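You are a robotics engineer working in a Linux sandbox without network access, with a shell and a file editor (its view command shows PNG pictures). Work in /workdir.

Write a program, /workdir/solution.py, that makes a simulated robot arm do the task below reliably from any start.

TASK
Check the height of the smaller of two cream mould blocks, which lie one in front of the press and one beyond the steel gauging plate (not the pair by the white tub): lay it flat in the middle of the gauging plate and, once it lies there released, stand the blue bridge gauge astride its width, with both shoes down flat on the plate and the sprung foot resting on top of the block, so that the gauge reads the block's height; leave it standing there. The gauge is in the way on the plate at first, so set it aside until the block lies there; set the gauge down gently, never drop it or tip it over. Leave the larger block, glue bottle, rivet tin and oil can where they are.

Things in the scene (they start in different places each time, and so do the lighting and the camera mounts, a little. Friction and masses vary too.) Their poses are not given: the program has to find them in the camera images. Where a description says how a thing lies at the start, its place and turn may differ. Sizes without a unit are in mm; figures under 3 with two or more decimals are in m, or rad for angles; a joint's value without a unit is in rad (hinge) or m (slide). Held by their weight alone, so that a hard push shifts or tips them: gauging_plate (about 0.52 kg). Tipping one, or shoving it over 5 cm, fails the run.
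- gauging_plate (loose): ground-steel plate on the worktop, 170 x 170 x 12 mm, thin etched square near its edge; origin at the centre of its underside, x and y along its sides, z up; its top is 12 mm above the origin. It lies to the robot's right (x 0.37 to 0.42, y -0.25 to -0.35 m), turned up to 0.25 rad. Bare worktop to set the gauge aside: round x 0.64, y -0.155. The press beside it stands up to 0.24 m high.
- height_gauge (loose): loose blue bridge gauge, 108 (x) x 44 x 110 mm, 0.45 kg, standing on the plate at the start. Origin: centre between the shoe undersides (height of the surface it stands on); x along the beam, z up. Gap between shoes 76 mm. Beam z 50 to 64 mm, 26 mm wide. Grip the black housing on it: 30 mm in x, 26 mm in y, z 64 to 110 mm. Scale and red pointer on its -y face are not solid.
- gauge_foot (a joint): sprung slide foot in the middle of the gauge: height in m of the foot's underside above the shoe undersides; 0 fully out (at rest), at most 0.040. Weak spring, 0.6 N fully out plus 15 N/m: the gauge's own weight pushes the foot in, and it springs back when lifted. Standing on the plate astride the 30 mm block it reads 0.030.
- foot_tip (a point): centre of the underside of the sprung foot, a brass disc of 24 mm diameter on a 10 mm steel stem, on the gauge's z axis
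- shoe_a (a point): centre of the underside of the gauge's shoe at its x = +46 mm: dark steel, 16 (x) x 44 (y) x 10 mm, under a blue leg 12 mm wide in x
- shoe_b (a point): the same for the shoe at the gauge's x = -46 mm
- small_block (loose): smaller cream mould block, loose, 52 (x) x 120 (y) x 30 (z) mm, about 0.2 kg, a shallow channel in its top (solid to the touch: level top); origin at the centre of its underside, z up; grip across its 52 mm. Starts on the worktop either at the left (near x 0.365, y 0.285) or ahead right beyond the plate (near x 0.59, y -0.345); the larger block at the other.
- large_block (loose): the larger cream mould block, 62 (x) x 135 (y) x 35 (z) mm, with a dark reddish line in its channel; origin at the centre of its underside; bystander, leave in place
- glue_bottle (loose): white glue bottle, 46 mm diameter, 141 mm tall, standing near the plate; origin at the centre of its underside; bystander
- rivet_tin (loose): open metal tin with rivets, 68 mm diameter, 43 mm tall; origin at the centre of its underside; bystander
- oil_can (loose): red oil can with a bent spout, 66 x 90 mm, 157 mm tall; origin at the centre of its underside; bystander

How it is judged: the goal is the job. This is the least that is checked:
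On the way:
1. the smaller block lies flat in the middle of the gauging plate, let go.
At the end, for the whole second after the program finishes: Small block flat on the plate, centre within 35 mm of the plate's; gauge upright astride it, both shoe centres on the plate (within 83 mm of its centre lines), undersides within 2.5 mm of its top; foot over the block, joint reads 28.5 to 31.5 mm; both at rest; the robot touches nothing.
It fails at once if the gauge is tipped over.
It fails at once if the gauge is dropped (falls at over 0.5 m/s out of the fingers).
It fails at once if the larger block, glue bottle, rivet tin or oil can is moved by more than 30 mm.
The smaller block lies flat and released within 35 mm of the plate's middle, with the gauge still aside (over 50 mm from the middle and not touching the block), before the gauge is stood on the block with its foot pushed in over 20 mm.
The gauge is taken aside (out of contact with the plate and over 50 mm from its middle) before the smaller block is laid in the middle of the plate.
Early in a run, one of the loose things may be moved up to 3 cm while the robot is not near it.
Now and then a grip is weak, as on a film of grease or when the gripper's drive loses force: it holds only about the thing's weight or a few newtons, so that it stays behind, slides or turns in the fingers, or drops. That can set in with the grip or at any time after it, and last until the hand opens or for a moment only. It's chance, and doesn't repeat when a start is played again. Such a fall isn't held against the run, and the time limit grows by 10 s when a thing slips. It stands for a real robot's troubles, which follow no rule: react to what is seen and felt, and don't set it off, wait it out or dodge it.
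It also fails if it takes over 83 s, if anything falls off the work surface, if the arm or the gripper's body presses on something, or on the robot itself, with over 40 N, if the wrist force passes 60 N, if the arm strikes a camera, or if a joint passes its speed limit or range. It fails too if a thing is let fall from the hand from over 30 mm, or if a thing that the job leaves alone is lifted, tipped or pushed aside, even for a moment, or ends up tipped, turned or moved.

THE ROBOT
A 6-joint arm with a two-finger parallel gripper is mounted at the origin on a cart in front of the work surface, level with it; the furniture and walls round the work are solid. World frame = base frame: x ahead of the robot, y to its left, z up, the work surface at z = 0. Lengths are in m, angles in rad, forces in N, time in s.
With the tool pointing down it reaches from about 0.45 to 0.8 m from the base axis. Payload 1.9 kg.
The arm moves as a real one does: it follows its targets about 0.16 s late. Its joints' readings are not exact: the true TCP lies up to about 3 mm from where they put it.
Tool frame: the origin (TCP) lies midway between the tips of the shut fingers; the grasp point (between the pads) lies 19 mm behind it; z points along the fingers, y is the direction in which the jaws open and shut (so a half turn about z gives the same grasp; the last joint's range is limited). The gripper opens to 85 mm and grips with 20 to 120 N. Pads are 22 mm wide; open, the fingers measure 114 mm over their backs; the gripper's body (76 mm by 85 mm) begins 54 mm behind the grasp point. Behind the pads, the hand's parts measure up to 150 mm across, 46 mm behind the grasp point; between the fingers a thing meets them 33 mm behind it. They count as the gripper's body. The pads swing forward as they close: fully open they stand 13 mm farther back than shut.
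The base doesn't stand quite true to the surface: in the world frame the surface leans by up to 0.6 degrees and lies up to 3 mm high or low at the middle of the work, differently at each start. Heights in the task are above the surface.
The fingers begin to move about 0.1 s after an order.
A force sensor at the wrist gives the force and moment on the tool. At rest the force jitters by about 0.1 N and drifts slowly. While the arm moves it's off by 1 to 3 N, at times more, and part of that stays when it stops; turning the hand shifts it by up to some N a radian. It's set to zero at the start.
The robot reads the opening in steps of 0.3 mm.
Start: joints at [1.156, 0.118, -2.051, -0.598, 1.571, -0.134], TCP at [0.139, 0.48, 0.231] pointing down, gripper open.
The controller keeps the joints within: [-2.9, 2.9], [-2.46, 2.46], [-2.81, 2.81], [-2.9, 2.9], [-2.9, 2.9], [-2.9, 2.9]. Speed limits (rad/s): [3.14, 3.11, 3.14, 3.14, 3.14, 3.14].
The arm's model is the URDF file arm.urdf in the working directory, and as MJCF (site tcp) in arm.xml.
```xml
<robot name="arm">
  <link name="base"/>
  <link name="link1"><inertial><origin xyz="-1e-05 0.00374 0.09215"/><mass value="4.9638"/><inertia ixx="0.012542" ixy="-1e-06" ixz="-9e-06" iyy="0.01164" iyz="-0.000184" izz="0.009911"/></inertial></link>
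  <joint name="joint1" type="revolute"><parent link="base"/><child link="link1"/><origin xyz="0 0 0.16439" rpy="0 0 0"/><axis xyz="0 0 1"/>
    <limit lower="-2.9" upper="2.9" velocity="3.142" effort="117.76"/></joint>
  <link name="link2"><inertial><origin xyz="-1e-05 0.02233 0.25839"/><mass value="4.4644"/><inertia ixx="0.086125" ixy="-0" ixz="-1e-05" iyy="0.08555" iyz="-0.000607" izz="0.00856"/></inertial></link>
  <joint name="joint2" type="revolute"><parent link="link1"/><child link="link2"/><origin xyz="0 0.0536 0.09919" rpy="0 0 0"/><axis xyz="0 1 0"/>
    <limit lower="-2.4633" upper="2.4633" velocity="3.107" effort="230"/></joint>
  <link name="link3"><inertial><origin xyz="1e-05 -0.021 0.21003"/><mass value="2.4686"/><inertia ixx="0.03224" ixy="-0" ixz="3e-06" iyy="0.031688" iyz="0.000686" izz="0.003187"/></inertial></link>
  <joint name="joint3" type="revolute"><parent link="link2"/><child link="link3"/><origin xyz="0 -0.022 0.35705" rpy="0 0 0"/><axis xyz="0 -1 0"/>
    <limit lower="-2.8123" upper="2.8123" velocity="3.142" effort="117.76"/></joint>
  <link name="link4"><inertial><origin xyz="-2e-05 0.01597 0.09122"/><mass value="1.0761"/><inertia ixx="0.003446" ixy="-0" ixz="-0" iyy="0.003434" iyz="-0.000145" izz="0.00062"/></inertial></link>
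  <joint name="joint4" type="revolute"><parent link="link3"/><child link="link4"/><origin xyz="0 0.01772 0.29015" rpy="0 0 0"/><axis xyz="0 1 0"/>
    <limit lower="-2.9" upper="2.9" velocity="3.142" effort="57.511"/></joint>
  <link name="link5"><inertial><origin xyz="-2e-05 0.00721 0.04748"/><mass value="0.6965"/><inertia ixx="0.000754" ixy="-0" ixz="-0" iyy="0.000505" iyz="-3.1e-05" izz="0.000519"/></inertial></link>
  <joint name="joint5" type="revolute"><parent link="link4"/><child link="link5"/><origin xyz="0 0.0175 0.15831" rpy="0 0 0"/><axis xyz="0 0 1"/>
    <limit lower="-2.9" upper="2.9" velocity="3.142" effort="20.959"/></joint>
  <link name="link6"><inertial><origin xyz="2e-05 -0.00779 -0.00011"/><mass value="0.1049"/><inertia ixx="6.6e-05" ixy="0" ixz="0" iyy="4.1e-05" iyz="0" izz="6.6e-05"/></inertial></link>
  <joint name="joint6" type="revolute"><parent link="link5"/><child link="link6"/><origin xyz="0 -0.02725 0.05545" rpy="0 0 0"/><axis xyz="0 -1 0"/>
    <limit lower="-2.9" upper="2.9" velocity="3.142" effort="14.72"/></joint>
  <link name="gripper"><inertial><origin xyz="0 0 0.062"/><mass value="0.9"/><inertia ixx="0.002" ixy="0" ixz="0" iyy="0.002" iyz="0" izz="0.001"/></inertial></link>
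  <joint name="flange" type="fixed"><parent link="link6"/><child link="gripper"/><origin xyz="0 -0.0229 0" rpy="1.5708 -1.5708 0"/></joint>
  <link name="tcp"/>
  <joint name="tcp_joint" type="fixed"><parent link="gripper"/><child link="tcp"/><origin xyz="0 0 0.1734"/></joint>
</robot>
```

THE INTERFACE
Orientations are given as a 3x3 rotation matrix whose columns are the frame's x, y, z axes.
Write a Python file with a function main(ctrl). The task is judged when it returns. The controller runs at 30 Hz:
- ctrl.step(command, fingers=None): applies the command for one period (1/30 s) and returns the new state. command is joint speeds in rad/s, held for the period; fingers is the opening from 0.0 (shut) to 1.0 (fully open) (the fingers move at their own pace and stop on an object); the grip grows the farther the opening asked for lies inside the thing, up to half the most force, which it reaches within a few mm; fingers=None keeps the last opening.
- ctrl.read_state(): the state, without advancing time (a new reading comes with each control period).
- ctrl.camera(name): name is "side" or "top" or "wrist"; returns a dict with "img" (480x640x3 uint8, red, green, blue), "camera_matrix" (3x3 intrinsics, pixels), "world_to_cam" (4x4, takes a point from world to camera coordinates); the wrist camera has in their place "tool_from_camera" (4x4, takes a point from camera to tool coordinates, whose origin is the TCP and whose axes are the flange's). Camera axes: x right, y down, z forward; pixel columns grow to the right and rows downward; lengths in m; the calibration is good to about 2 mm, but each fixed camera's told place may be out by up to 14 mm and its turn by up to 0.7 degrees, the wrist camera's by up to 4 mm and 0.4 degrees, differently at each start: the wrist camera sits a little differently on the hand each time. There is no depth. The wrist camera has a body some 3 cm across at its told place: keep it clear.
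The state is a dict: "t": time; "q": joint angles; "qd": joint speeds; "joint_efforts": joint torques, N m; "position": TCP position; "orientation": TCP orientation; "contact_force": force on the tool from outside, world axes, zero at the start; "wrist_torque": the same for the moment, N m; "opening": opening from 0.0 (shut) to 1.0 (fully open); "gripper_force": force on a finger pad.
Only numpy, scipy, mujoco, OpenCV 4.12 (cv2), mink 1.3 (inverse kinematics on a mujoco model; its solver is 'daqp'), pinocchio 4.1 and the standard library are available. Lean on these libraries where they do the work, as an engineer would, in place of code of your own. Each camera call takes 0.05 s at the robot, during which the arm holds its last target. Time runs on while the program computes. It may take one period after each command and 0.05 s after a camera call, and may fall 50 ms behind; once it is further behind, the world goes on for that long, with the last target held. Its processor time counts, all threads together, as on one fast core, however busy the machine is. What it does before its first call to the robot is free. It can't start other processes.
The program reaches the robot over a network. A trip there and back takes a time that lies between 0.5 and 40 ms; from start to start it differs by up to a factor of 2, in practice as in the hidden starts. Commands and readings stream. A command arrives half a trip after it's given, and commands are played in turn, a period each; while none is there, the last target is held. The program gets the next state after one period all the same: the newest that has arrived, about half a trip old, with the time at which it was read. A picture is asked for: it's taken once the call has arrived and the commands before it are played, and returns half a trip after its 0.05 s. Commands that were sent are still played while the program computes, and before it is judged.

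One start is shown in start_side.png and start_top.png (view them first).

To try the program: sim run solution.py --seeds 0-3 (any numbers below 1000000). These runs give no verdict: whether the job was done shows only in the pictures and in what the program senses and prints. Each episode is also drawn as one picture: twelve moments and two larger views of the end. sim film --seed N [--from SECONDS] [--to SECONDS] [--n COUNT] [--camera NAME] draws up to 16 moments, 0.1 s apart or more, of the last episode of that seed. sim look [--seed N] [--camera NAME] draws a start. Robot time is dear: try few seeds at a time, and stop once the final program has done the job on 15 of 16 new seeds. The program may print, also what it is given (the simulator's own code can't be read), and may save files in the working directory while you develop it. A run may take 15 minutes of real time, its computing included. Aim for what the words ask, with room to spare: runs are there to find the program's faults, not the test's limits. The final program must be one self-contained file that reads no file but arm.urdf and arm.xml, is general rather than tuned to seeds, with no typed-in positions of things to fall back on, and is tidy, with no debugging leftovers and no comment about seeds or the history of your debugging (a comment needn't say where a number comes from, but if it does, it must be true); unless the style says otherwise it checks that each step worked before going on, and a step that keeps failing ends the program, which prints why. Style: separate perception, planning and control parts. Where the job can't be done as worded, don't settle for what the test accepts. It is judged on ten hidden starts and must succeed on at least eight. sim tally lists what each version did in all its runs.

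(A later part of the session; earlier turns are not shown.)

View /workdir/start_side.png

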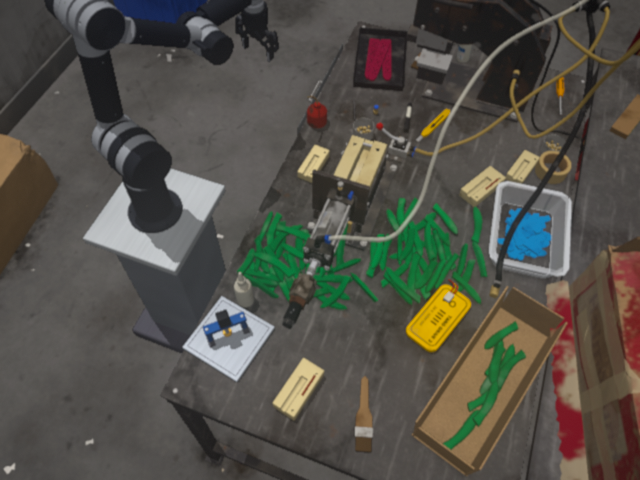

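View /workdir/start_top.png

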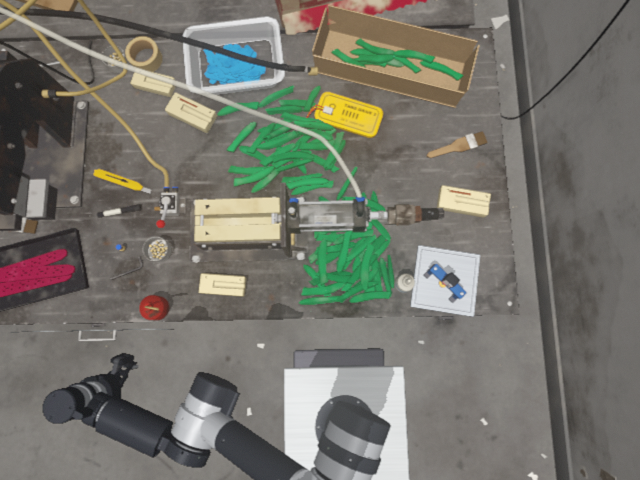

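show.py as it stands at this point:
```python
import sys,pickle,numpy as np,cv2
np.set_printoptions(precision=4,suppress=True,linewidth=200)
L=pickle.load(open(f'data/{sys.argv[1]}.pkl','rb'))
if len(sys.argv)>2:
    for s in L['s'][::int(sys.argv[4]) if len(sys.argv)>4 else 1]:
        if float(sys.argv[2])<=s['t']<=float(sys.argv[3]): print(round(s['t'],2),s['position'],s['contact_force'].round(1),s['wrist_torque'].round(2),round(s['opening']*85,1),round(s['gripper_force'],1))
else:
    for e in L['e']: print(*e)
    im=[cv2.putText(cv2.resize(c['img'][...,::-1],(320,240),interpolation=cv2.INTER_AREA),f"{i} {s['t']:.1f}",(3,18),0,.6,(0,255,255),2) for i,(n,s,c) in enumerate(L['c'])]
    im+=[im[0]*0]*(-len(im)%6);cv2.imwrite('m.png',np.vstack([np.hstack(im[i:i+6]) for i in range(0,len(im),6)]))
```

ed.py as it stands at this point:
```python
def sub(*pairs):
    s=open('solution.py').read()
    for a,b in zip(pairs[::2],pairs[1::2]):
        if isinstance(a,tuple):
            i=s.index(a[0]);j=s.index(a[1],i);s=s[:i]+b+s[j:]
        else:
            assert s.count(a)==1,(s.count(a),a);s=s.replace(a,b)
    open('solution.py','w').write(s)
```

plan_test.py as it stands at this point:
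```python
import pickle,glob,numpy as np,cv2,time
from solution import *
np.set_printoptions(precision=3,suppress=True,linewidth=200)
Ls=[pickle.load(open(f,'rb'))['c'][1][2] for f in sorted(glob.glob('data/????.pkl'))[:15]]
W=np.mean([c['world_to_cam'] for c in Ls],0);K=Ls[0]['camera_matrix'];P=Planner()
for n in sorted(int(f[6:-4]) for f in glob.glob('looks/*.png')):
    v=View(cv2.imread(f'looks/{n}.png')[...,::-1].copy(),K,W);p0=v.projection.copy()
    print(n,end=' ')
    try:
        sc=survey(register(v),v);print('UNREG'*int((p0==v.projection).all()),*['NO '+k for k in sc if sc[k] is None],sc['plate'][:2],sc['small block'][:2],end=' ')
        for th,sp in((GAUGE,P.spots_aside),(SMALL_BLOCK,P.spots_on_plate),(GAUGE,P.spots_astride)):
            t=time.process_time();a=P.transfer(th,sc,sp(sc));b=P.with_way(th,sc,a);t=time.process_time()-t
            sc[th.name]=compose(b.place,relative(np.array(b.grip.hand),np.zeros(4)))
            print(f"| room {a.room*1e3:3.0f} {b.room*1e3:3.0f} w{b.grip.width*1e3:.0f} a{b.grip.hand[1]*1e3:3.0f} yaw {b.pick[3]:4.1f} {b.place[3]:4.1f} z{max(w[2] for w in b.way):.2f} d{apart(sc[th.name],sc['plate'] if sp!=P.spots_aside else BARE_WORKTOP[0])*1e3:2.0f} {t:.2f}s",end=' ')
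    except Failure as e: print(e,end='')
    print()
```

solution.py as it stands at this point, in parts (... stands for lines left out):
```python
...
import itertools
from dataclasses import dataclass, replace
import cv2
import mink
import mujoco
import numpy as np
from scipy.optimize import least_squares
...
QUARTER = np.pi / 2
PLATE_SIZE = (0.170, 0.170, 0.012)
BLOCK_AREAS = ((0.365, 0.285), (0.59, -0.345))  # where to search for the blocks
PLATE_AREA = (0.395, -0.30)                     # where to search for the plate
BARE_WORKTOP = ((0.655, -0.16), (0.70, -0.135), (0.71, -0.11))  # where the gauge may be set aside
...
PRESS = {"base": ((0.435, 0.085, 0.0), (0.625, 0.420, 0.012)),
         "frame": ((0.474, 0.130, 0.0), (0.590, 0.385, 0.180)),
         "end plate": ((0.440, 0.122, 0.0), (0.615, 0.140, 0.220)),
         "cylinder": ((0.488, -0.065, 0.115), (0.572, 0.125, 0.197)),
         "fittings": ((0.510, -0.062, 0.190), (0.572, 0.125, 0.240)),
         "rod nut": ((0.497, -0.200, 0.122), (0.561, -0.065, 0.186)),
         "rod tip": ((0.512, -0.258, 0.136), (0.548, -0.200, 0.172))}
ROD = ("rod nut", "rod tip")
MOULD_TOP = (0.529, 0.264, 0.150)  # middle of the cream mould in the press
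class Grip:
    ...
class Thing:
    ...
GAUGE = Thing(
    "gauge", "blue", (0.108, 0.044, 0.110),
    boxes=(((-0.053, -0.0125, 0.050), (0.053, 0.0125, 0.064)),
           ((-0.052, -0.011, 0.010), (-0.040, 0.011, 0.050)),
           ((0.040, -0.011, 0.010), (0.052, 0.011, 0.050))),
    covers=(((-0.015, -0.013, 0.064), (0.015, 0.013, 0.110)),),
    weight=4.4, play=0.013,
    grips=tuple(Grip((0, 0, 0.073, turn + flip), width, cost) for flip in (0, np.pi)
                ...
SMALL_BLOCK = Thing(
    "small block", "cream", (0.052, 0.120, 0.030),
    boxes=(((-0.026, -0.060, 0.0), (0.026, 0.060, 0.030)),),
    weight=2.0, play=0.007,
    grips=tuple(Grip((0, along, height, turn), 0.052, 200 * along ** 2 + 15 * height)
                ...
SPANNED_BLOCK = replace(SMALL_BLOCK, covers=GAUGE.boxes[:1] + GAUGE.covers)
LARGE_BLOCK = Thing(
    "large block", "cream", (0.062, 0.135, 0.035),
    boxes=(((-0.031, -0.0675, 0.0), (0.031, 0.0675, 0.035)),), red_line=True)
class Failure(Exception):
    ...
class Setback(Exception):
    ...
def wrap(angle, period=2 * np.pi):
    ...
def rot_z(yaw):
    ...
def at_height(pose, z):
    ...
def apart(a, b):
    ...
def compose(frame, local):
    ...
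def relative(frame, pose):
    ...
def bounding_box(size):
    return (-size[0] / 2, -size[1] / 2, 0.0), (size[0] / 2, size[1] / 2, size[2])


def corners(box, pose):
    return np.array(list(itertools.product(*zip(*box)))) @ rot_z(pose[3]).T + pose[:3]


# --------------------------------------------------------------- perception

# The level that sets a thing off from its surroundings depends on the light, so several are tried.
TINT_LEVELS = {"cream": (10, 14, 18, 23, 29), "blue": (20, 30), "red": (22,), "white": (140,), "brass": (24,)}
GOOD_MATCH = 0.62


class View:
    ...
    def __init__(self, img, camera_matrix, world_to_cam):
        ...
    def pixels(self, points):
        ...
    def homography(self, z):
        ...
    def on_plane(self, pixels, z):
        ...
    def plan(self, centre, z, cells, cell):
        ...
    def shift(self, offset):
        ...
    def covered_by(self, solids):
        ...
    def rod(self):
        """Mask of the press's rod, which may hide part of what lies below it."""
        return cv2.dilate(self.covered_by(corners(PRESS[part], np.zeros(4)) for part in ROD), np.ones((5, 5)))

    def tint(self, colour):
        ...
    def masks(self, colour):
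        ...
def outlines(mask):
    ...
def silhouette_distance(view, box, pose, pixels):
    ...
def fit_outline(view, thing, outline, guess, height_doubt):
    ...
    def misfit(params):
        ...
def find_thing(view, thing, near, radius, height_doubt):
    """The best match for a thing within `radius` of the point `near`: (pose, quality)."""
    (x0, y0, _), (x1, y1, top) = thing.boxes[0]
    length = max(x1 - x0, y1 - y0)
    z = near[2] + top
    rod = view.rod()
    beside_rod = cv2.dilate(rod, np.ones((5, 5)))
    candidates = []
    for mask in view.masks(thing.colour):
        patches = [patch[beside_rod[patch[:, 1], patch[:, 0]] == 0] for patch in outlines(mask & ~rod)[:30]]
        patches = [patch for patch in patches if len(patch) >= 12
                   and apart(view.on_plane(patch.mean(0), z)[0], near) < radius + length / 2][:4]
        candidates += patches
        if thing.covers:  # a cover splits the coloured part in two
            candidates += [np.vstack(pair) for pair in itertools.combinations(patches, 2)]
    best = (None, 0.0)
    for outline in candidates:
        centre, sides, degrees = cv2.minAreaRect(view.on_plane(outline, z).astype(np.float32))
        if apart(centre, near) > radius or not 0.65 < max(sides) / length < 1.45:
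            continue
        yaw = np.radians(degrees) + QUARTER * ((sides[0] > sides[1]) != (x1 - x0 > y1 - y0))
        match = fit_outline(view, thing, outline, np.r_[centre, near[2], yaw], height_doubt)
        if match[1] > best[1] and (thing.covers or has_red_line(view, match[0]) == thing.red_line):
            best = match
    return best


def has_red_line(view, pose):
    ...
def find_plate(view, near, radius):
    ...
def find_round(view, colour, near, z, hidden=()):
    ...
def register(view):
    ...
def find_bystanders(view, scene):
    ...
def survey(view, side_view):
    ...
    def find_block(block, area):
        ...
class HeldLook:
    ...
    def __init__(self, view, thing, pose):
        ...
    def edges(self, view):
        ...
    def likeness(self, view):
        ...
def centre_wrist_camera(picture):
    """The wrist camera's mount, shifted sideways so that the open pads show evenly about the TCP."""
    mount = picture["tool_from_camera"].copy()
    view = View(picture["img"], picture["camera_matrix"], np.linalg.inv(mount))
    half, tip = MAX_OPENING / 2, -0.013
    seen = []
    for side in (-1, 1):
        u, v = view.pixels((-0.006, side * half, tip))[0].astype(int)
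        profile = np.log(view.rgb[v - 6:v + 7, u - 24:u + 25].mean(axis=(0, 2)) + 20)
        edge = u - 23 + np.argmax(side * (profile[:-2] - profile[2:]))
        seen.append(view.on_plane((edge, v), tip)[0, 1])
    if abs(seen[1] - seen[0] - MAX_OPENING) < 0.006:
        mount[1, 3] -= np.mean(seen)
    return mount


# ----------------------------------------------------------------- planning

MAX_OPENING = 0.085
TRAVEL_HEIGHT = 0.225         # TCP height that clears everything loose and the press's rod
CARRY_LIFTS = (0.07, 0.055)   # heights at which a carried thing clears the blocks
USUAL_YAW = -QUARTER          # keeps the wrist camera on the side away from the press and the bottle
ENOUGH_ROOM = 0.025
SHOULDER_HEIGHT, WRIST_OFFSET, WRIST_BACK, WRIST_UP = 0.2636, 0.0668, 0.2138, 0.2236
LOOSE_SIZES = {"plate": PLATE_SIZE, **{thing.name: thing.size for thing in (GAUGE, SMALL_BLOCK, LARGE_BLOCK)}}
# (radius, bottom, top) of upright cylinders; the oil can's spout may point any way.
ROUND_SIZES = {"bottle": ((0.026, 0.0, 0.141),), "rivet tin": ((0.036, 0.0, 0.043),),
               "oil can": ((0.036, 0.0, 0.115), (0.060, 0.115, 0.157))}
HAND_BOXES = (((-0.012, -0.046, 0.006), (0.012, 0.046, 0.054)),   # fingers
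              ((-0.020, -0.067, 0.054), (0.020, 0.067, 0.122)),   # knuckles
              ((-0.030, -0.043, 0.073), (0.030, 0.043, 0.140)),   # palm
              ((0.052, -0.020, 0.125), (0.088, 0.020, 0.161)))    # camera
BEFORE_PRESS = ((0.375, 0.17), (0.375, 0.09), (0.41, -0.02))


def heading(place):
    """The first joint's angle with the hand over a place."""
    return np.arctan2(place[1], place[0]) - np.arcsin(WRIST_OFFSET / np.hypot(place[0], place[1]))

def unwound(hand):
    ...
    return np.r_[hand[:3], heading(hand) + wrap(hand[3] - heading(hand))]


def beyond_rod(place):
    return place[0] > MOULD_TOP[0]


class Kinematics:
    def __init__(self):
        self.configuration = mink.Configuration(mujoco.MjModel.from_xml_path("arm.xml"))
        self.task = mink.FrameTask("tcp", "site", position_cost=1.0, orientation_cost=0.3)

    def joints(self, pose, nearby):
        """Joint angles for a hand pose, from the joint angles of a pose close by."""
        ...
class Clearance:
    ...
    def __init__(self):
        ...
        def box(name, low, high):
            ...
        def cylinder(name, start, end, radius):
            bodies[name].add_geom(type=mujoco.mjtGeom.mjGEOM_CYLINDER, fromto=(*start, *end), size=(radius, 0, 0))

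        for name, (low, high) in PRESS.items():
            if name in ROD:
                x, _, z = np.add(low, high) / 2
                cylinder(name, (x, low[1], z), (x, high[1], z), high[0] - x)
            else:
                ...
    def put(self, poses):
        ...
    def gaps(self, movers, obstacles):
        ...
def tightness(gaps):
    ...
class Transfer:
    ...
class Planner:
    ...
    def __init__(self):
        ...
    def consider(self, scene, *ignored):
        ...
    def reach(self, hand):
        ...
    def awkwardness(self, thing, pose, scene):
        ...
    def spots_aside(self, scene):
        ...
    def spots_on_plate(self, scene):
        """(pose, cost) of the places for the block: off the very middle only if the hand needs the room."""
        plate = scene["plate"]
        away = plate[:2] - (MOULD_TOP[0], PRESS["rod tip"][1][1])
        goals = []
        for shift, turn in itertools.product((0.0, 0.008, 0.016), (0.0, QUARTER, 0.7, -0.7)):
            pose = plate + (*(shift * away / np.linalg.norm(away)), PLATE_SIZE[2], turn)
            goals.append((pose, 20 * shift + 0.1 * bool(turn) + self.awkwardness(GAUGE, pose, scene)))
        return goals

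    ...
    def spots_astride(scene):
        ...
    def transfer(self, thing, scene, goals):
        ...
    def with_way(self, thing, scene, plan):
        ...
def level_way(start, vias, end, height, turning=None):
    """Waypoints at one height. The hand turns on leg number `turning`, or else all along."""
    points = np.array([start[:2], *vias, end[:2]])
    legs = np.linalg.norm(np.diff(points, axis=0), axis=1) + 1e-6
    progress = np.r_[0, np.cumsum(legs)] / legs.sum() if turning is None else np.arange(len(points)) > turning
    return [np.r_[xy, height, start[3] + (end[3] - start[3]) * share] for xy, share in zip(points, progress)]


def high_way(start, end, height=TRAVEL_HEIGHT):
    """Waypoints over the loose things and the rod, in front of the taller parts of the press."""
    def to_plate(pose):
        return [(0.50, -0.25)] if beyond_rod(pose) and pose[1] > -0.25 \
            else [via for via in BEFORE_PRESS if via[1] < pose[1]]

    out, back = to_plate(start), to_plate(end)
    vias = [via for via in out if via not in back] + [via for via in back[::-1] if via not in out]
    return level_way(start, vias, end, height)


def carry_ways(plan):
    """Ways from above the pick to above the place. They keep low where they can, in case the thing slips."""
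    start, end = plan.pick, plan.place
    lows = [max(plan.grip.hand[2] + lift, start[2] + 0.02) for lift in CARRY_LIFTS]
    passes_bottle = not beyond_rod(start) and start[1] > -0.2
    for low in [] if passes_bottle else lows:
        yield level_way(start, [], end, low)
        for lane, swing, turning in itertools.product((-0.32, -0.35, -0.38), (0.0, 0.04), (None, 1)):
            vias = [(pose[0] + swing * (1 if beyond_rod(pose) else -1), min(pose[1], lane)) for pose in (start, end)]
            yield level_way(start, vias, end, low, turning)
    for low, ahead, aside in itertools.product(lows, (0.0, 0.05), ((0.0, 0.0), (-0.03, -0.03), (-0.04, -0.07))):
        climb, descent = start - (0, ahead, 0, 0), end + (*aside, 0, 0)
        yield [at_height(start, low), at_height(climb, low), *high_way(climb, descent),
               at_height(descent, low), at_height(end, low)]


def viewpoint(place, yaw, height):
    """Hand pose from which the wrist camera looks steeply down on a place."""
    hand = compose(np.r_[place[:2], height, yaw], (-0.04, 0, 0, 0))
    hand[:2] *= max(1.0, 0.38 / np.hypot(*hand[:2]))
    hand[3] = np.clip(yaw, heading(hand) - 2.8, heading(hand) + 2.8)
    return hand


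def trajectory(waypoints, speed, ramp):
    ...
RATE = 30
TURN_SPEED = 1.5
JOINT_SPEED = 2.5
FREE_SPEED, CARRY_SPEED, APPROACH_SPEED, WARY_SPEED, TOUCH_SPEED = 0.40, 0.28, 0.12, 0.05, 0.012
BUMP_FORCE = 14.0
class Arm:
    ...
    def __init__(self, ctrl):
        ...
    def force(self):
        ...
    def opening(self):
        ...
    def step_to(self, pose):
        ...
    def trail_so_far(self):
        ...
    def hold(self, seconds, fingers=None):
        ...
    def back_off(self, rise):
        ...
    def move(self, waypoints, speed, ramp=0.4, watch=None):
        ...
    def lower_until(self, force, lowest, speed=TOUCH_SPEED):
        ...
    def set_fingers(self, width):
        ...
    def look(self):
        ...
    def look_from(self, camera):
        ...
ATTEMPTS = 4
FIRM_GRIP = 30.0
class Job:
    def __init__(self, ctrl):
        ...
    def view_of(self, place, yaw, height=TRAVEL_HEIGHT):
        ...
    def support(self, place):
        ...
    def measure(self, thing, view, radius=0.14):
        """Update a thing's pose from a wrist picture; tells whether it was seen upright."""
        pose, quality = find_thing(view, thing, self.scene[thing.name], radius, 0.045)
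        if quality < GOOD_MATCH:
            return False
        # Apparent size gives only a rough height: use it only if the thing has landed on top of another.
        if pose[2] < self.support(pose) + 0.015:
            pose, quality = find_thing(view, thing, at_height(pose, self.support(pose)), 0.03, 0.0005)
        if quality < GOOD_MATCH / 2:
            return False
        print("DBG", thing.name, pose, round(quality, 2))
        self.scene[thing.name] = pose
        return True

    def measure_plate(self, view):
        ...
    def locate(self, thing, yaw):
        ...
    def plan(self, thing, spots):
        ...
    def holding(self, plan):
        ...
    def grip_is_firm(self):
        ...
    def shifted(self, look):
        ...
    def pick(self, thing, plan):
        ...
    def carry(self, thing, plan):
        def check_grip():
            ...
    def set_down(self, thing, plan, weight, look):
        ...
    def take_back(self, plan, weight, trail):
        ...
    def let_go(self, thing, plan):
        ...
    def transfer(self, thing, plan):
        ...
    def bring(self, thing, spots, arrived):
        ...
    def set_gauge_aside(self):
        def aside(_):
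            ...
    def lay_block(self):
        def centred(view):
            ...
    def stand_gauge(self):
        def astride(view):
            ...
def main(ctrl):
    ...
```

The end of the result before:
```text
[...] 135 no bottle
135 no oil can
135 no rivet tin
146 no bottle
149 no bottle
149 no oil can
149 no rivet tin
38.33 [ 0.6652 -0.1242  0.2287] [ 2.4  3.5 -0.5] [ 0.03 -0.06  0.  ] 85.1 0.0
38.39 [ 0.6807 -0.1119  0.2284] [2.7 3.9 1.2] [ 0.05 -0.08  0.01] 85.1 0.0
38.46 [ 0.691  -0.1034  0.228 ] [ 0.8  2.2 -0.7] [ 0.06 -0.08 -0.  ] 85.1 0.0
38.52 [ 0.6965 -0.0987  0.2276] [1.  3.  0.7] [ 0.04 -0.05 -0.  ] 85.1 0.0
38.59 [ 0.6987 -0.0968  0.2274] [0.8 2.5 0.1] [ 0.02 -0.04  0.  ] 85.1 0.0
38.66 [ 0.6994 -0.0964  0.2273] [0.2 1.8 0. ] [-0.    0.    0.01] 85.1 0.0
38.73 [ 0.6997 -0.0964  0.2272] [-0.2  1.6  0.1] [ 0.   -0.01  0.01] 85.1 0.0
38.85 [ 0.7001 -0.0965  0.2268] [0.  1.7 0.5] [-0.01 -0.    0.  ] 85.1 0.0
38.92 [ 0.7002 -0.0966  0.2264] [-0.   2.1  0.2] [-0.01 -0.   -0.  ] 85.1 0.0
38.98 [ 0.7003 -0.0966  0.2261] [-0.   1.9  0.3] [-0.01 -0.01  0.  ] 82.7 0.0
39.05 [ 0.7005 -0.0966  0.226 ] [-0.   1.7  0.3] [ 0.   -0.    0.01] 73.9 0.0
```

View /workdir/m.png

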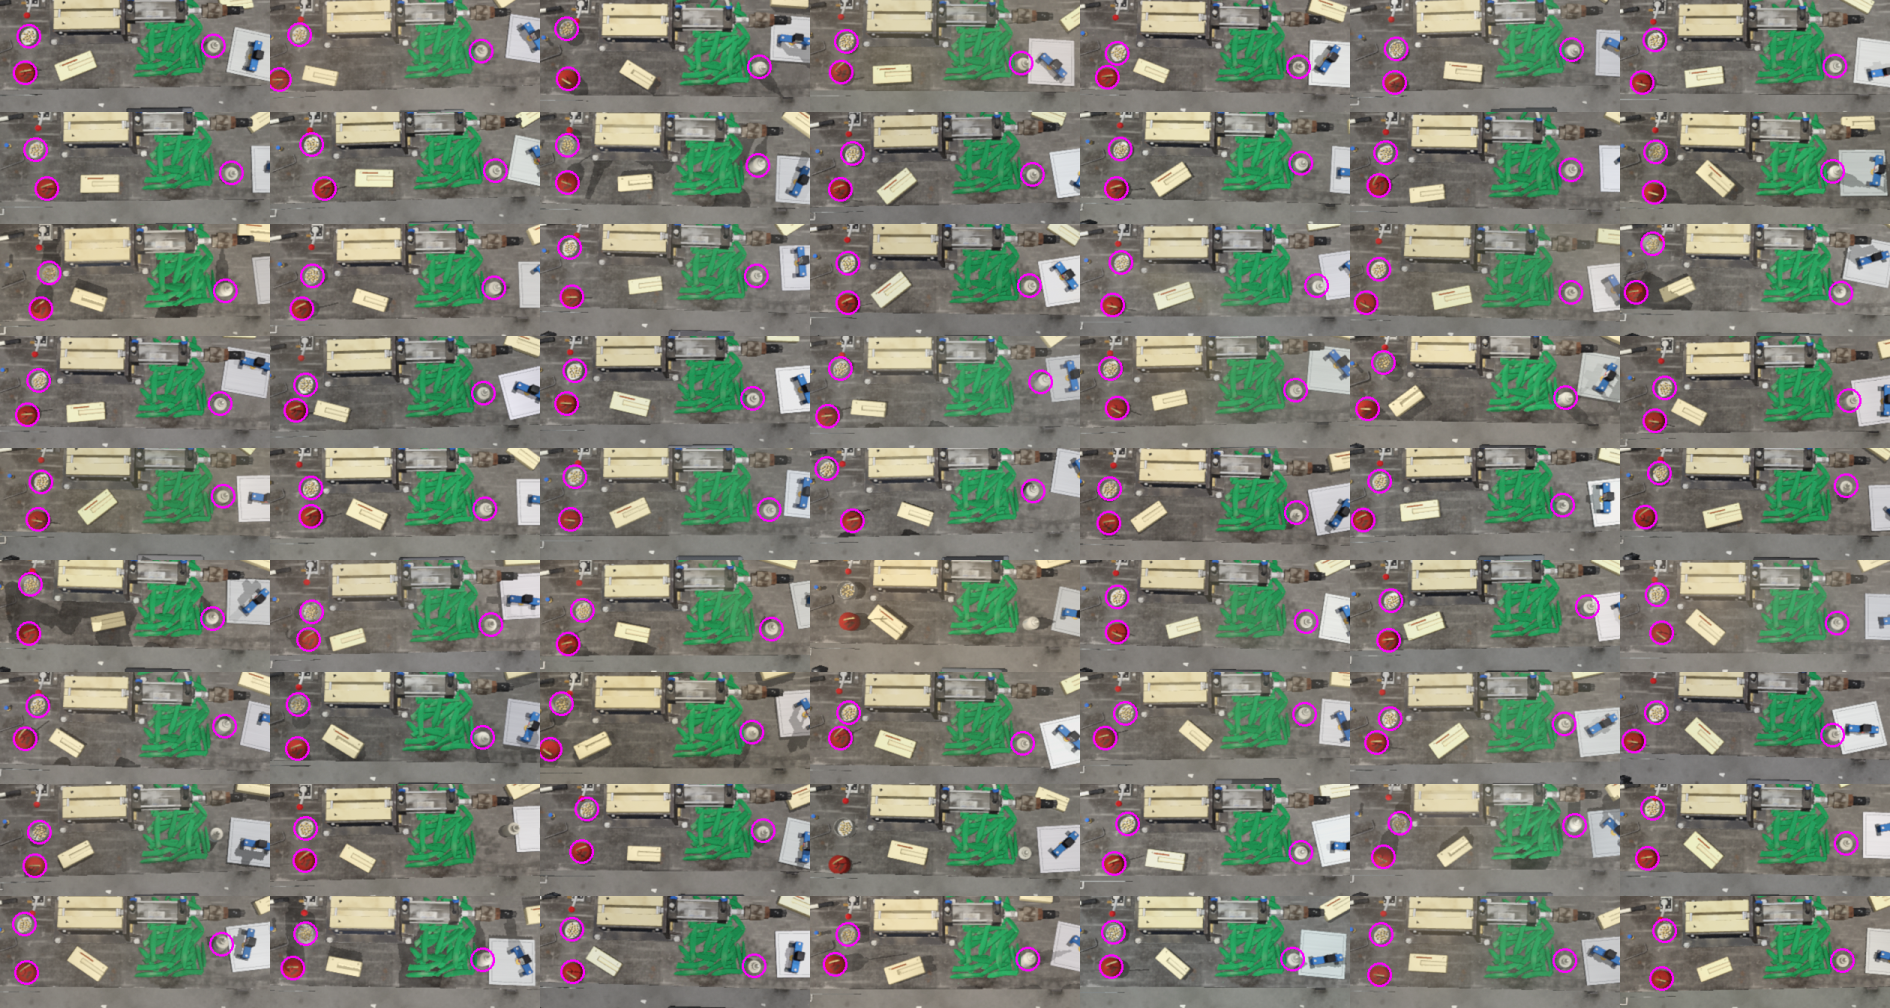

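```bash
cd /workdir; cat > dbg.py <<'E'
import pickle,glob,numpy as np,cv2,solution
from solution import *
np.set_printoptions(precision=3,suppress=True,linewidth=200)
Ls=[pickle.load(open(f,'rb'))['c'][1][2] for f in sorted(glob.glob('data/????.pkl'))]
W=np.mean([c['world_to_cam'] for c in Ls],0);K=Ls[0]['camera_matrix'];P=Planner()
V=lambda n:register(View(cv2.imread(f'looks/{n}.png')[...,::-1].copy(),K,W))
for n in(135,149):
    v=V(n);print(n,[find_thing(v,b,np.r_[a,0],.22,.001) for b in(SMALL_BLOCK,LARGE_BLOCK) for a in BLOCK_AREAS])
for n in(139,155,143):
    v=V(n);sc=survey(v,v);sc['gauge']=np.r_[.655,-.16,0,0];p=P.with_way(SMALL_BLOCK,sc,P.transfer(SMALL_BLOCK,sc,P.spots_on_plate(sc)));print(n,np.array(p.way)[:5],sc['oil can'])
    for h in trajectory(p.way,.28,.5)[::4]:
        g=P.clearance.gaps({'hand':h,'wrist':np.r_[h[:3],heading(h)],'small block':compose(h,relative(np.array(p.grip.hand),np.zeros(4)))},P.obstacles)
        if g.min()<.01:i,j=np.unravel_index(g.argmin(),g.shape);print(h,i,P.obstacles[j],g.min())
L=pickle.load(open('data/f1bf.pkl','rb'))
im=[cv2.resize(c['img'][60:330,160:480,::-1],None,fx=2,fy=2) for n,s,c in L['c'] if n=='wrist' and s['position'][0]>.65][:6]
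cv2.imwrite('m.png',np.vstack([np.hstack(im[:3]),np.hstack(im[3:6])]))
E
python dbg.py; python show.py f1bf 12 14.5 3
```

View /workdir/m.png

```text
135 [(None, 0.0), (None, 0.0), (array([ 0.367,  0.348, -0.   ,  2.49 ]), 0.9769484772418909), (None, 0.0)]
149 [(None, 0.0), (None, 0.0), (array([ 0.362,  0.264, -0.   ,  2.912]), 0.9836090904213695), (None, 0.0)]
139 [[ 0.347  0.355  0.059 -2.134]
 [ 0.347  0.305  0.059 -2.134]
 [ 0.347  0.305  0.225 -2.134]
 [ 0.375  0.17   0.225 -2.073]
 [ 0.375  0.09   0.225 -2.037]] [0.381 0.532 0.    0.   ]
[ 0.378  0.095  0.225 -2.038] 2 end plate 0.009143220423088154
[ 0.385  0.058  0.225 -2.022] 2 end plate 0.0009999999999999731
[ 0.396  0.023  0.225 -2.005] 2 end plate 0.008429527429191263
155 [[ 0.343  0.344  0.059 -2.133]
 [ 0.343  0.294  0.059 -2.133]
 [ 0.343  0.294  0.225 -2.133]
 [ 0.375  0.17   0.225 -2.027]
 [ 0.375  0.09   0.225 -1.962]] [0.325 0.483 0.    0.   ]
[ 0.379  0.086  0.225 -1.957] 2 end plate 0.00986248443211316
[ 0.388  0.05   0.225 -1.927] 2 end plate 0.0009999999999999731
143 [[ 0.374  0.208  0.074 -2.266]
 [ 0.374  0.208  0.074 -2.266]
 [ 0.374  0.208  0.225 -2.266]
 [ 0.375  0.17   0.225 -2.227]
 [ 0.375  0.09   0.225 -2.144]] [0.365 0.531 0.    0.   ]
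[ 0.38   0.08   0.225 -2.132] 2 end plate 0.007778682377631941
12.07 [ 0.6675 -0.3212  0.1334] [ 0.2 -0.5 -4.3] [-0.13 -0.12 -0.  ] 25.2 59.6
12.17 [ 0.687  -0.3129  0.133 ] [ 0.   0.4 -4.6] [-0.2  -0.17  0.  ] 25.2 59.6
12.27 [ 0.6965 -0.2944  0.132 ] [ 1.8 -1.4 -2.4] [-0.16 -0.18  0.  ] 25.2 59.6
12.37 [ 0.6992 -0.2688  0.1296] [-1.  -0.1 -4. ] [-0.04 -0.02  0.01] 25.2 59.6
12.47 [ 0.7001 -0.2411  0.1296] [-1.1  0.6 -5.5] [-0.    0.01  0.01] 25.2 59.6
12.57 [ 0.7006 -0.2131  0.1302] [-2.2 -0.9 -5.2] [0.01 0.   0.01] 25.2 59.6
12.67 [ 0.7008 -0.1855  0.1303] [-2.9  0.5 -6.7] [0.05 0.01 0.01] 25.2 59.6
12.77 [ 0.7008 -0.161   0.1303] [-0.3  1.9 -5.6] [0.16 0.01 0.01] 25.2 59.6
12.87 [ 0.7008 -0.1449  0.1303] [-0.5  2.9 -4.5] [0.18 0.03 0.01] 25.2 59.6
12.97 [ 0.7009 -0.1385  0.1303] [-0.7  1.5 -5. ] [0.1  0.02 0.01] 25.2 59.6
13.13 [ 0.7005 -0.1368  0.1295] [-1.2  0.9 -4.5] [-0.01  0.02  0.02] 25.2 59.5
13.23 [ 0.7003 -0.1365  0.1291] [-1.3  0.9 -4.7] [-0.01  0.01  0.02] 25.2 59.5
13.33 [ 0.7005 -0.1361  0.1291] [-0.9  1.  -4.9] [0.01 0.03 0.01] 25.2 59.5
13.43 [ 0.7014 -0.1359  0.1282] [-0.1  1.1 -3.7] [-0.    0.    0.02] 25.2 59.6
13.53 [ 0.7015 -0.1357  0.1198] [-1.2 -0.  -3.2] [0.   0.   0.01] 25.2 59.6
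13.63 [ 0.7006 -0.1353  0.1064] [-1.5  0.3 -5.1] [0.01 0.02 0.02] 25.2 59.6
13.73 [ 0.6999 -0.135   0.0942] [-1.3  1.5 -5.1] [-0.    0.02  0.01] 25.2 59.6
13.83 [ 0.6997 -0.1349  0.0869] [-1.5  0.9 -5.5] [-0.01  0.01  0.01] 25.2 59.6
13.93 [ 0.7    -0.135   0.0849] [-0.9  1.1 -5. ] [-0.    0.02  0.01] 25.2 59.6
14.03 [ 0.7005 -0.1351  0.0851] [-0.9  1.2 -4.5] [-0.01  0.   -0.  ] 25.2 59.6
14.13 [ 0.7006 -0.1351  0.0852] [-0.7  0.9 -4.6] [0.01 0.   0.01] 25.2 59.6
14.23 [ 0.7006 -0.1352  0.0853] [-0.8  1.  -4.6] [-0.01  0.    0.01] 25.2 59.6
14.33 [ 0.7007 -0.1352  0.085 ] [-0.9  0.8 -4.6] [-0.01  0.    0.01] 25.2 59.6
14.43 [ 0.7004 -0.1351  0.0835] [-1.3  0.7 -4.8] [0.   0.02 0.01] 25.2 59.6
```

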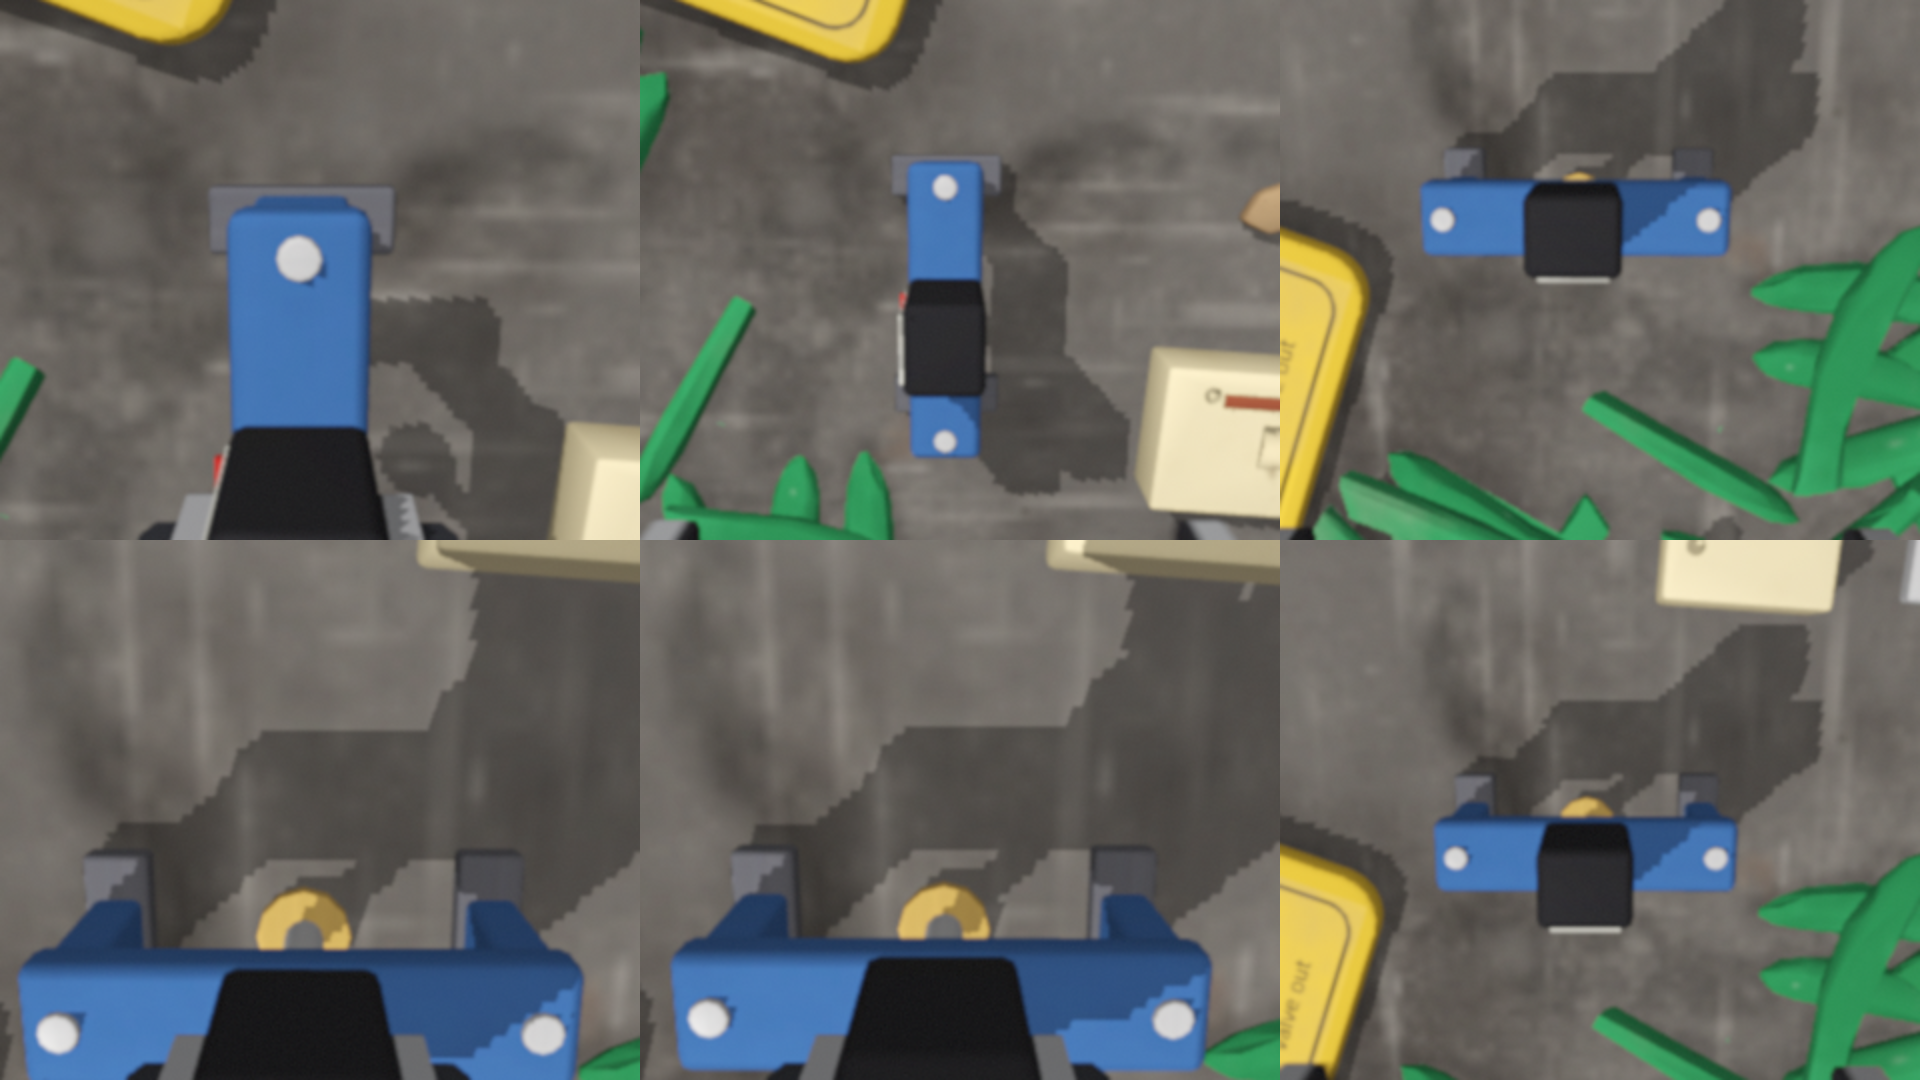

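```bash
cd /workdir; python - <<'E'
from ed import sub
sub('outlines(mask & ~rod)[:30]]','outlines(mask & ~rod)]',
'((0.375, 0.17), (0.375, 0.09), (0.41, -0.02))','((0.375, 0.17), (0.375, 0.06), (0.41, -0.04))',
'*high_way(climb, descent),','*high_way(climb, descent, TRAVEL_HEIGHT + 0.01),',
'def high_way(start, end, height=TRAVEL_HEIGHT)','def high_way(start, end, height)')
E
python plan_test.py > pt.txt; grep -E "^(135|149) |NO|not|room +-?[0-9] |room +[0-9]+ +-?[0-9] " pt.txt
```

```text
107  [ 0.393 -0.342] [ 0.612 -0.249] | room  15  15 w30 a  0 yaw -2.1 -1.6 z0.13 d74 0.03s | room   1   1 w52 a-40 yaw  1.2 -1.4 z0.07 d 0 0.04s | room  15  15 w30 a  0 yaw -1.6 -1.4 z0.14 d 0 0.03s 
110  [ 0.389 -0.264] [ 0.572 -0.253] | room  15  15 w30 a  0 yaw -1.8 -1.6 z0.13 d51 0.02s | room   3   3 w52 a 40 yaw -1.6 -1.6 z0.06 d 0 0.03s | room  15  15 w30 a  0 yaw -1.6 -1.6 z0.14 d 0 0.02s 
135 the small block is not to be seen
149 the small block is not to be seen
156  [ 0.425 -0.344] [ 0.628 -0.202] | room  15  15 w30 a  0 yaw -0.7 -1.6 z0.13 d74 0.02s | room   3   3 w52 a  0 yaw -1.7 -1.8 z0.08 d 0 0.04s | room  15  15 w30 a  0 yaw -1.6 -1.8 z0.14 d 0 0.03s
```

```bash
cd /workdir; head -6 dbg.py > dbg2.py; cat >> dbg2.py <<'E'
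out=[]
for n in(135,149):
    v=V(n);rod=v.rod();im=v.rgb[...,::-1].copy();im[rod>0]//=2
    for m in v.masks('cream'):
        for o in outlines(m&~rod):
            c,s,a=cv2.minAreaRect(v.on_plane(o,.03).astype(np.float32))
            if apart(c,(.59,-.27))<.08:
                cv2.polylines(im,[o],True,(255,0,255));o=o[cv2.dilate(rod,np.ones((5,5)))[o[:,1],o[:,0]]==0];print(n,np.array(c),np.array(s),len(o))
        print([len(o) for o in outlines(m&~rod) if apart(v.on_plane(o.mean(0),.03)[0],BLOCK_AREAS[1])<.28])
    out.append(cv2.resize(im[140:260,360:520],(640,480)))
cv2.imwrite('m.png',np.hstack(out))
E
python dbg2.py; sed -n '/^def find_thing/,/^def find_plate/p' solution.py
```

```text
135 [ 0.645 -0.294] [0.273 0.148] 554
135 [ 0.626 -0.2  ] [0.045 0.023] 27
[603, 291, 232, 97, 90, 47, 46, 44, 44, 41, 40, 32, 31, 30, 29, 27, 25, 22, 21, 20, 20, 18, 16, 15, 13, 12, 12, 12, 12, 12, 12]
135 [ 0.6   -0.284] [0.061 0.087] 51
[90, 38]
135 [ 0.6   -0.284] [0.059 0.086] 49
[88]
135 [ 0.606 -0.284] [0.087 0.055] 47
[86]
135 [ 0.599 -0.283] [0.055 0.085] 47
[85]
149 [ 0.535 -0.306] [0.039 0.065] 43
[63, 12]
149 [ 0.536 -0.305] [0.038 0.062] 43
[63]
149 [ 0.535 -0.306] [0.036 0.06 ] 39
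[58]
149 [ 0.536 -0.306] [0.034 0.058] 38
[56]
149 [ 0.536 -0.305] [0.033 0.054] 36
[54]
def find_thing(view, thing, near, radius, height_doubt):
    """The best match for a thing within `radius` of the point `near`: (pose, quality)."""
    (x0, y0, _), (x1, y1, top) = thing.boxes[0]
    length = max(x1 - x0, y1 - y0)
    z = near[2] + top
    rod = view.rod()
    beside_rod = cv2.dilate(rod, np.ones((5, 5)))
    candidates = []
    for mask in view.masks(thing.colour):
        patches = [patch[beside_rod[patch[:, 1], patch[:, 0]] == 0] for patch in outlines(mask & ~rod)]
        patches = [patch for patch in patches if len(patch) >= 12
                   and apart(view.on_plane(patch.mean(0), z)[0], near) < radius + length / 2][:4]
        candidates += patches
        if thing.covers:  # a cover splits the coloured part in two
            candidates += [np.vstack(pair) for pair in itertools.combinations(patches, 2)]
    best = (None, 0.0)
    for outline in candidates:
        centre, sides, degrees = cv2.minAreaRect(view.on_plane(outline, z).astype(np.float32))
        if apart(centre, near) > radius or not 0.65 < max(sides) / length < 1.45:
            continue
        yaw = np.radians(degrees) + QUARTER * ((sides[0] > sides[1]) != (x1 - x0 > y1 - y0))
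        match = fit_outline(view, thing, outline, np.r_[centre, near[2], yaw], height_doubt)
        if match[1] > best[1] and (thing.covers or has_red_line(view, match[0]) == thing.red_line):
            best = match
    return best


def has_red_line(view, pose):
    """Whether a block bears the red line that marks the larger one."""
    top = SMALL_BLOCK.size[2]
    face = view.covered_by([corners(((-0.024, -0.052, top), (0.024, 0.052, top)), pose)])
    face &= ~cv2.dilate(view.rod(), np.ones((9, 9)))  # the rod has a reddish collar
    r, g, b = view.rgb[face > 0].astype(int).T
    return np.count_nonzero((r - g > 28) & (r - g > 0.8 * (g - b))) > 0.018 * len(r)


def find_plate(view, near, radius):
```

```bash
cd /workdir; python - <<'E'
from ed import sub
sub('        return cv2.dilate(self.covered_by(corners(PRESS[part], np.zeros(4)) for part in ROD), np.ones((5, 5)))\n',
'''        angles = np.linspace(0, 2 * np.pi, 12, endpoint=False)
        ring = np.column_stack([np.cos(angles), 0 * angles, np.sin(angles)])
        solids = [np.vstack([start + radius * ring, end + radius * ring]) for start, end, radius in map(rod_part, ROD)]
        return cv2.dilate(self.covered_by(solids), np.ones((3, 3)))
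''',
'# --------------------------------------------------------------- perception','''def rod_part(name):
    """Ends and radius of the cylinder that fills one of the rod's boxes."""
    low, high = PRESS[name]
    x, _, z = np.add(low, high) / 2
    return np.array([x, low[1], z]), np.array([x, high[1], z]), high[0] - x


# --------------------------------------------------------------- perception''',
'''                x, _, z = np.add(low, high) / 2
                cylinder(name, (x, low[1], z), (x, high[1], z), high[0] - x)
''','''                cylinder(name, *rod_part(name))
''',
'''    hand[:2] *= max(1.0''','''    direction, distance = away_from_rod(place)
    if distance < 0.07:
        hand[:2] += 0.04 * direction
    hand[:2] *= max(1.0''',
'class Kinematics','''def away_from_rod(place):
    """Level direction and distance from the tip of the rod to a place."""
    start, end, _ = rod_part("rod tip")
    offset = (place[:3] - (start + end) / 2)[:2]
    return offset / (np.linalg.norm(offset) + 1e-6), np.linalg.norm(offset)


class Kinematics''',
'away = plate[:2] - (MOULD_TOP[0], PRESS["rod tip"][1][1])','away, _ = away_from_rod(plate)',
'(*(shift * away / np.linalg.norm(away)),','(*(shift * away),',
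'        print("DBG", thing.name, pose, round(quality, 2))\n','')
s=open('wrap.txt').read()
s=s.replace("    try: _main(P())","""    m0 = Job.measure
    def m(self, th, *a):
        r = m0(self, th, *a); L['e'].append([round(self.arm.state['t'], 1), 'measure', (th.name, r, self.scene[th.name])]); L['scene'] = self.scene
        if not r: print('unseen', th.name, self.arm.state['t'])
        return r
    Job.measure = m
    try:
        _main(P()); sc = L['scene']
        print('block-plate', relative(sc['plate'], sc['small block'])[:2] * 1e3, 'gauge-block', relative(sc['small block'], sc['gauge'])[:2] * 1e3)""")
open('wrap.txt','w').write(s)
E
python plan_test.py > pt.txt; grep -E "^(135|149) |NO|not|room +-?[0-9] |room +[0-9]+ +-?[0-9] " pt.txt
cat solution.py wrap.txt > dev.py; sim run dev.py --seeds 119,149,20-25 | grep -v drawn
```

```text
107  [ 0.393 -0.342] [ 0.612 -0.249] | room  15  15 w30 a  0 yaw -2.1 -1.6 z0.13 d74 0.02s | room   1   1 w52 a-40 yaw  1.2 -1.4 z0.07 d 0 0.04s | room  15  15 w30 a  0 yaw -1.6 -1.4 z0.14 d 0 0.03s 
110  [ 0.389 -0.264] [ 0.571 -0.251] | room  15  15 w30 a  0 yaw -1.8 -1.6 z0.13 d51 0.02s | room   2   2 w52 a 40 yaw -1.5 -1.6 z0.06 d 0 0.03s | room  15  15 w30 a  0 yaw -1.6 -1.6 z0.14 d 0 0.02s 
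135  [ 0.391 -0.35 ] [ 0.594 -0.265] | room  15  15 w30 a  0 yaw -0.2 -1.6 z0.13 d51 0.03s | room  20  20 w52 a-40 yaw -1.3 -1.8 z0.06 d 0 0.03s | room  15  15 w30 a  0 yaw -1.6 -1.8 z0.14 d 0 0.03s 
149 the small block is not to be seen
156  [ 0.425 -0.344] [ 0.629 -0.202] | room  15  15 w30 a  0 yaw -0.7 -1.6 z0.13 d74 0.02s | room   3   3 w52 a  0 yaw -1.7 -1.8 z0.08 d 0 0.04s | room  15  15 w30 a  0 yaw -1.6 -1.8 z0.14 d 0 0.03s 
seed 119: ran (51.18 s, 0.65 s of it while the program computed)
  peaks (forces smoothed over 0.04 s; joint_speed as a share of its limit): {'wrist_N': 8.32, 'joint_speed': 0.54}
  printed:
    Done: the gauge stands astride the small block on the plate.
    block-plate [ 0.974  -0.0315] gauge-block [0.0533 0.2283]
    log ddb5
seed 149: ran (20.39 s, 0.4 s of it while the program computed)
  peaks (forces smoothed over 0.04 s; joint_speed as a share of its limit): {'wrist_N': 9.6, 'joint_speed': 0.45}
  printed:
    Stopped: there is no room to handle the small block.
    block-plate [192.3831  45.2436] gauge-block [ -74.5164 -145.4971]
    log cc57
seed 20: ran (47.7 s, 0.78 s of it while the program computed)
  peaks (forces smoothed over 0.04 s; joint_speed as a share of its limit): {'wrist_N': 13.91, 'joint_speed': 0.46}
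  printed:
    Done: the gauge stands astride the small block on the plate.
    block-plate [ 1.2944 -1.2344] gauge-block [ 1.3054 -0.0774]
    log c17a
seed 21: ran (45.9 s, 0.61 s of it while the program computed)
  peaks (forces smoothed over 0.04 s; joint_speed as a share of its limit): {'wrist_N': 10.38, 'joint_speed': 0.53}
  printed:
    Done: the gauge stands astride the small block on the plate.
    block-plate [ 0.3206 -0.66  ] gauge-block [-0.2122  0.0967]
    log 92f4
seed 22: ran (45.69 s, 0.79 s of it while the program computed)
  peaks (forces smoothed over 0.04 s; joint_speed as a share of its limit): {'wrist_N': 11.02, 'joint_speed': 0.35}
  printed:
    Done: the gauge stands astride the small block on the plate.
    block-plate [ 1.2182 -2.2819] gauge-block [-0.7328 -0.0255]
    log 371d
seed 23: ran (45.28 s, 0.69 s of it while the program computed)
  peaks (forces smoothed over 0.04 s; joint_speed as a share of its limit): {'wrist_N': 11.04, 'joint_speed': 0.52}
  printed:
    Done: the gauge stands astride the small block on the plate.
    block-plate [ 0.5067 -0.8806] gauge-block [-0.5849  0.2491]
    log 80a2
seed 24: ran (47.97 s, 0.65 s of it while the program computed)
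  peaks (forces smoothed over 0.04 s; joint_speed as a share of its limit): {'wrist_N': 13.01, 'joint_speed': 0.38}
  printed:
    unseen large block 3.2667
    Done: the gauge stands astride the small block on the plate.
    block-plate [ 1.674 -3.742] gauge-block [-1.6464 -0.4069]
    log 46df
seed 25: ran (43.48 s, 0.78 s of it while the program computed)
  peaks (forces smoothed over 0.04 s; joint_speed as a share of its limit): {'wrist_N': 12.02, 'joint_speed': 0.4}
  printed:
    Done: the gauge stands astride the small block on the plate.
    block-plate [-0.4869 -0.6478] gauge-block [-1.5452 -1.1996]
    log c9ed
8 run
```

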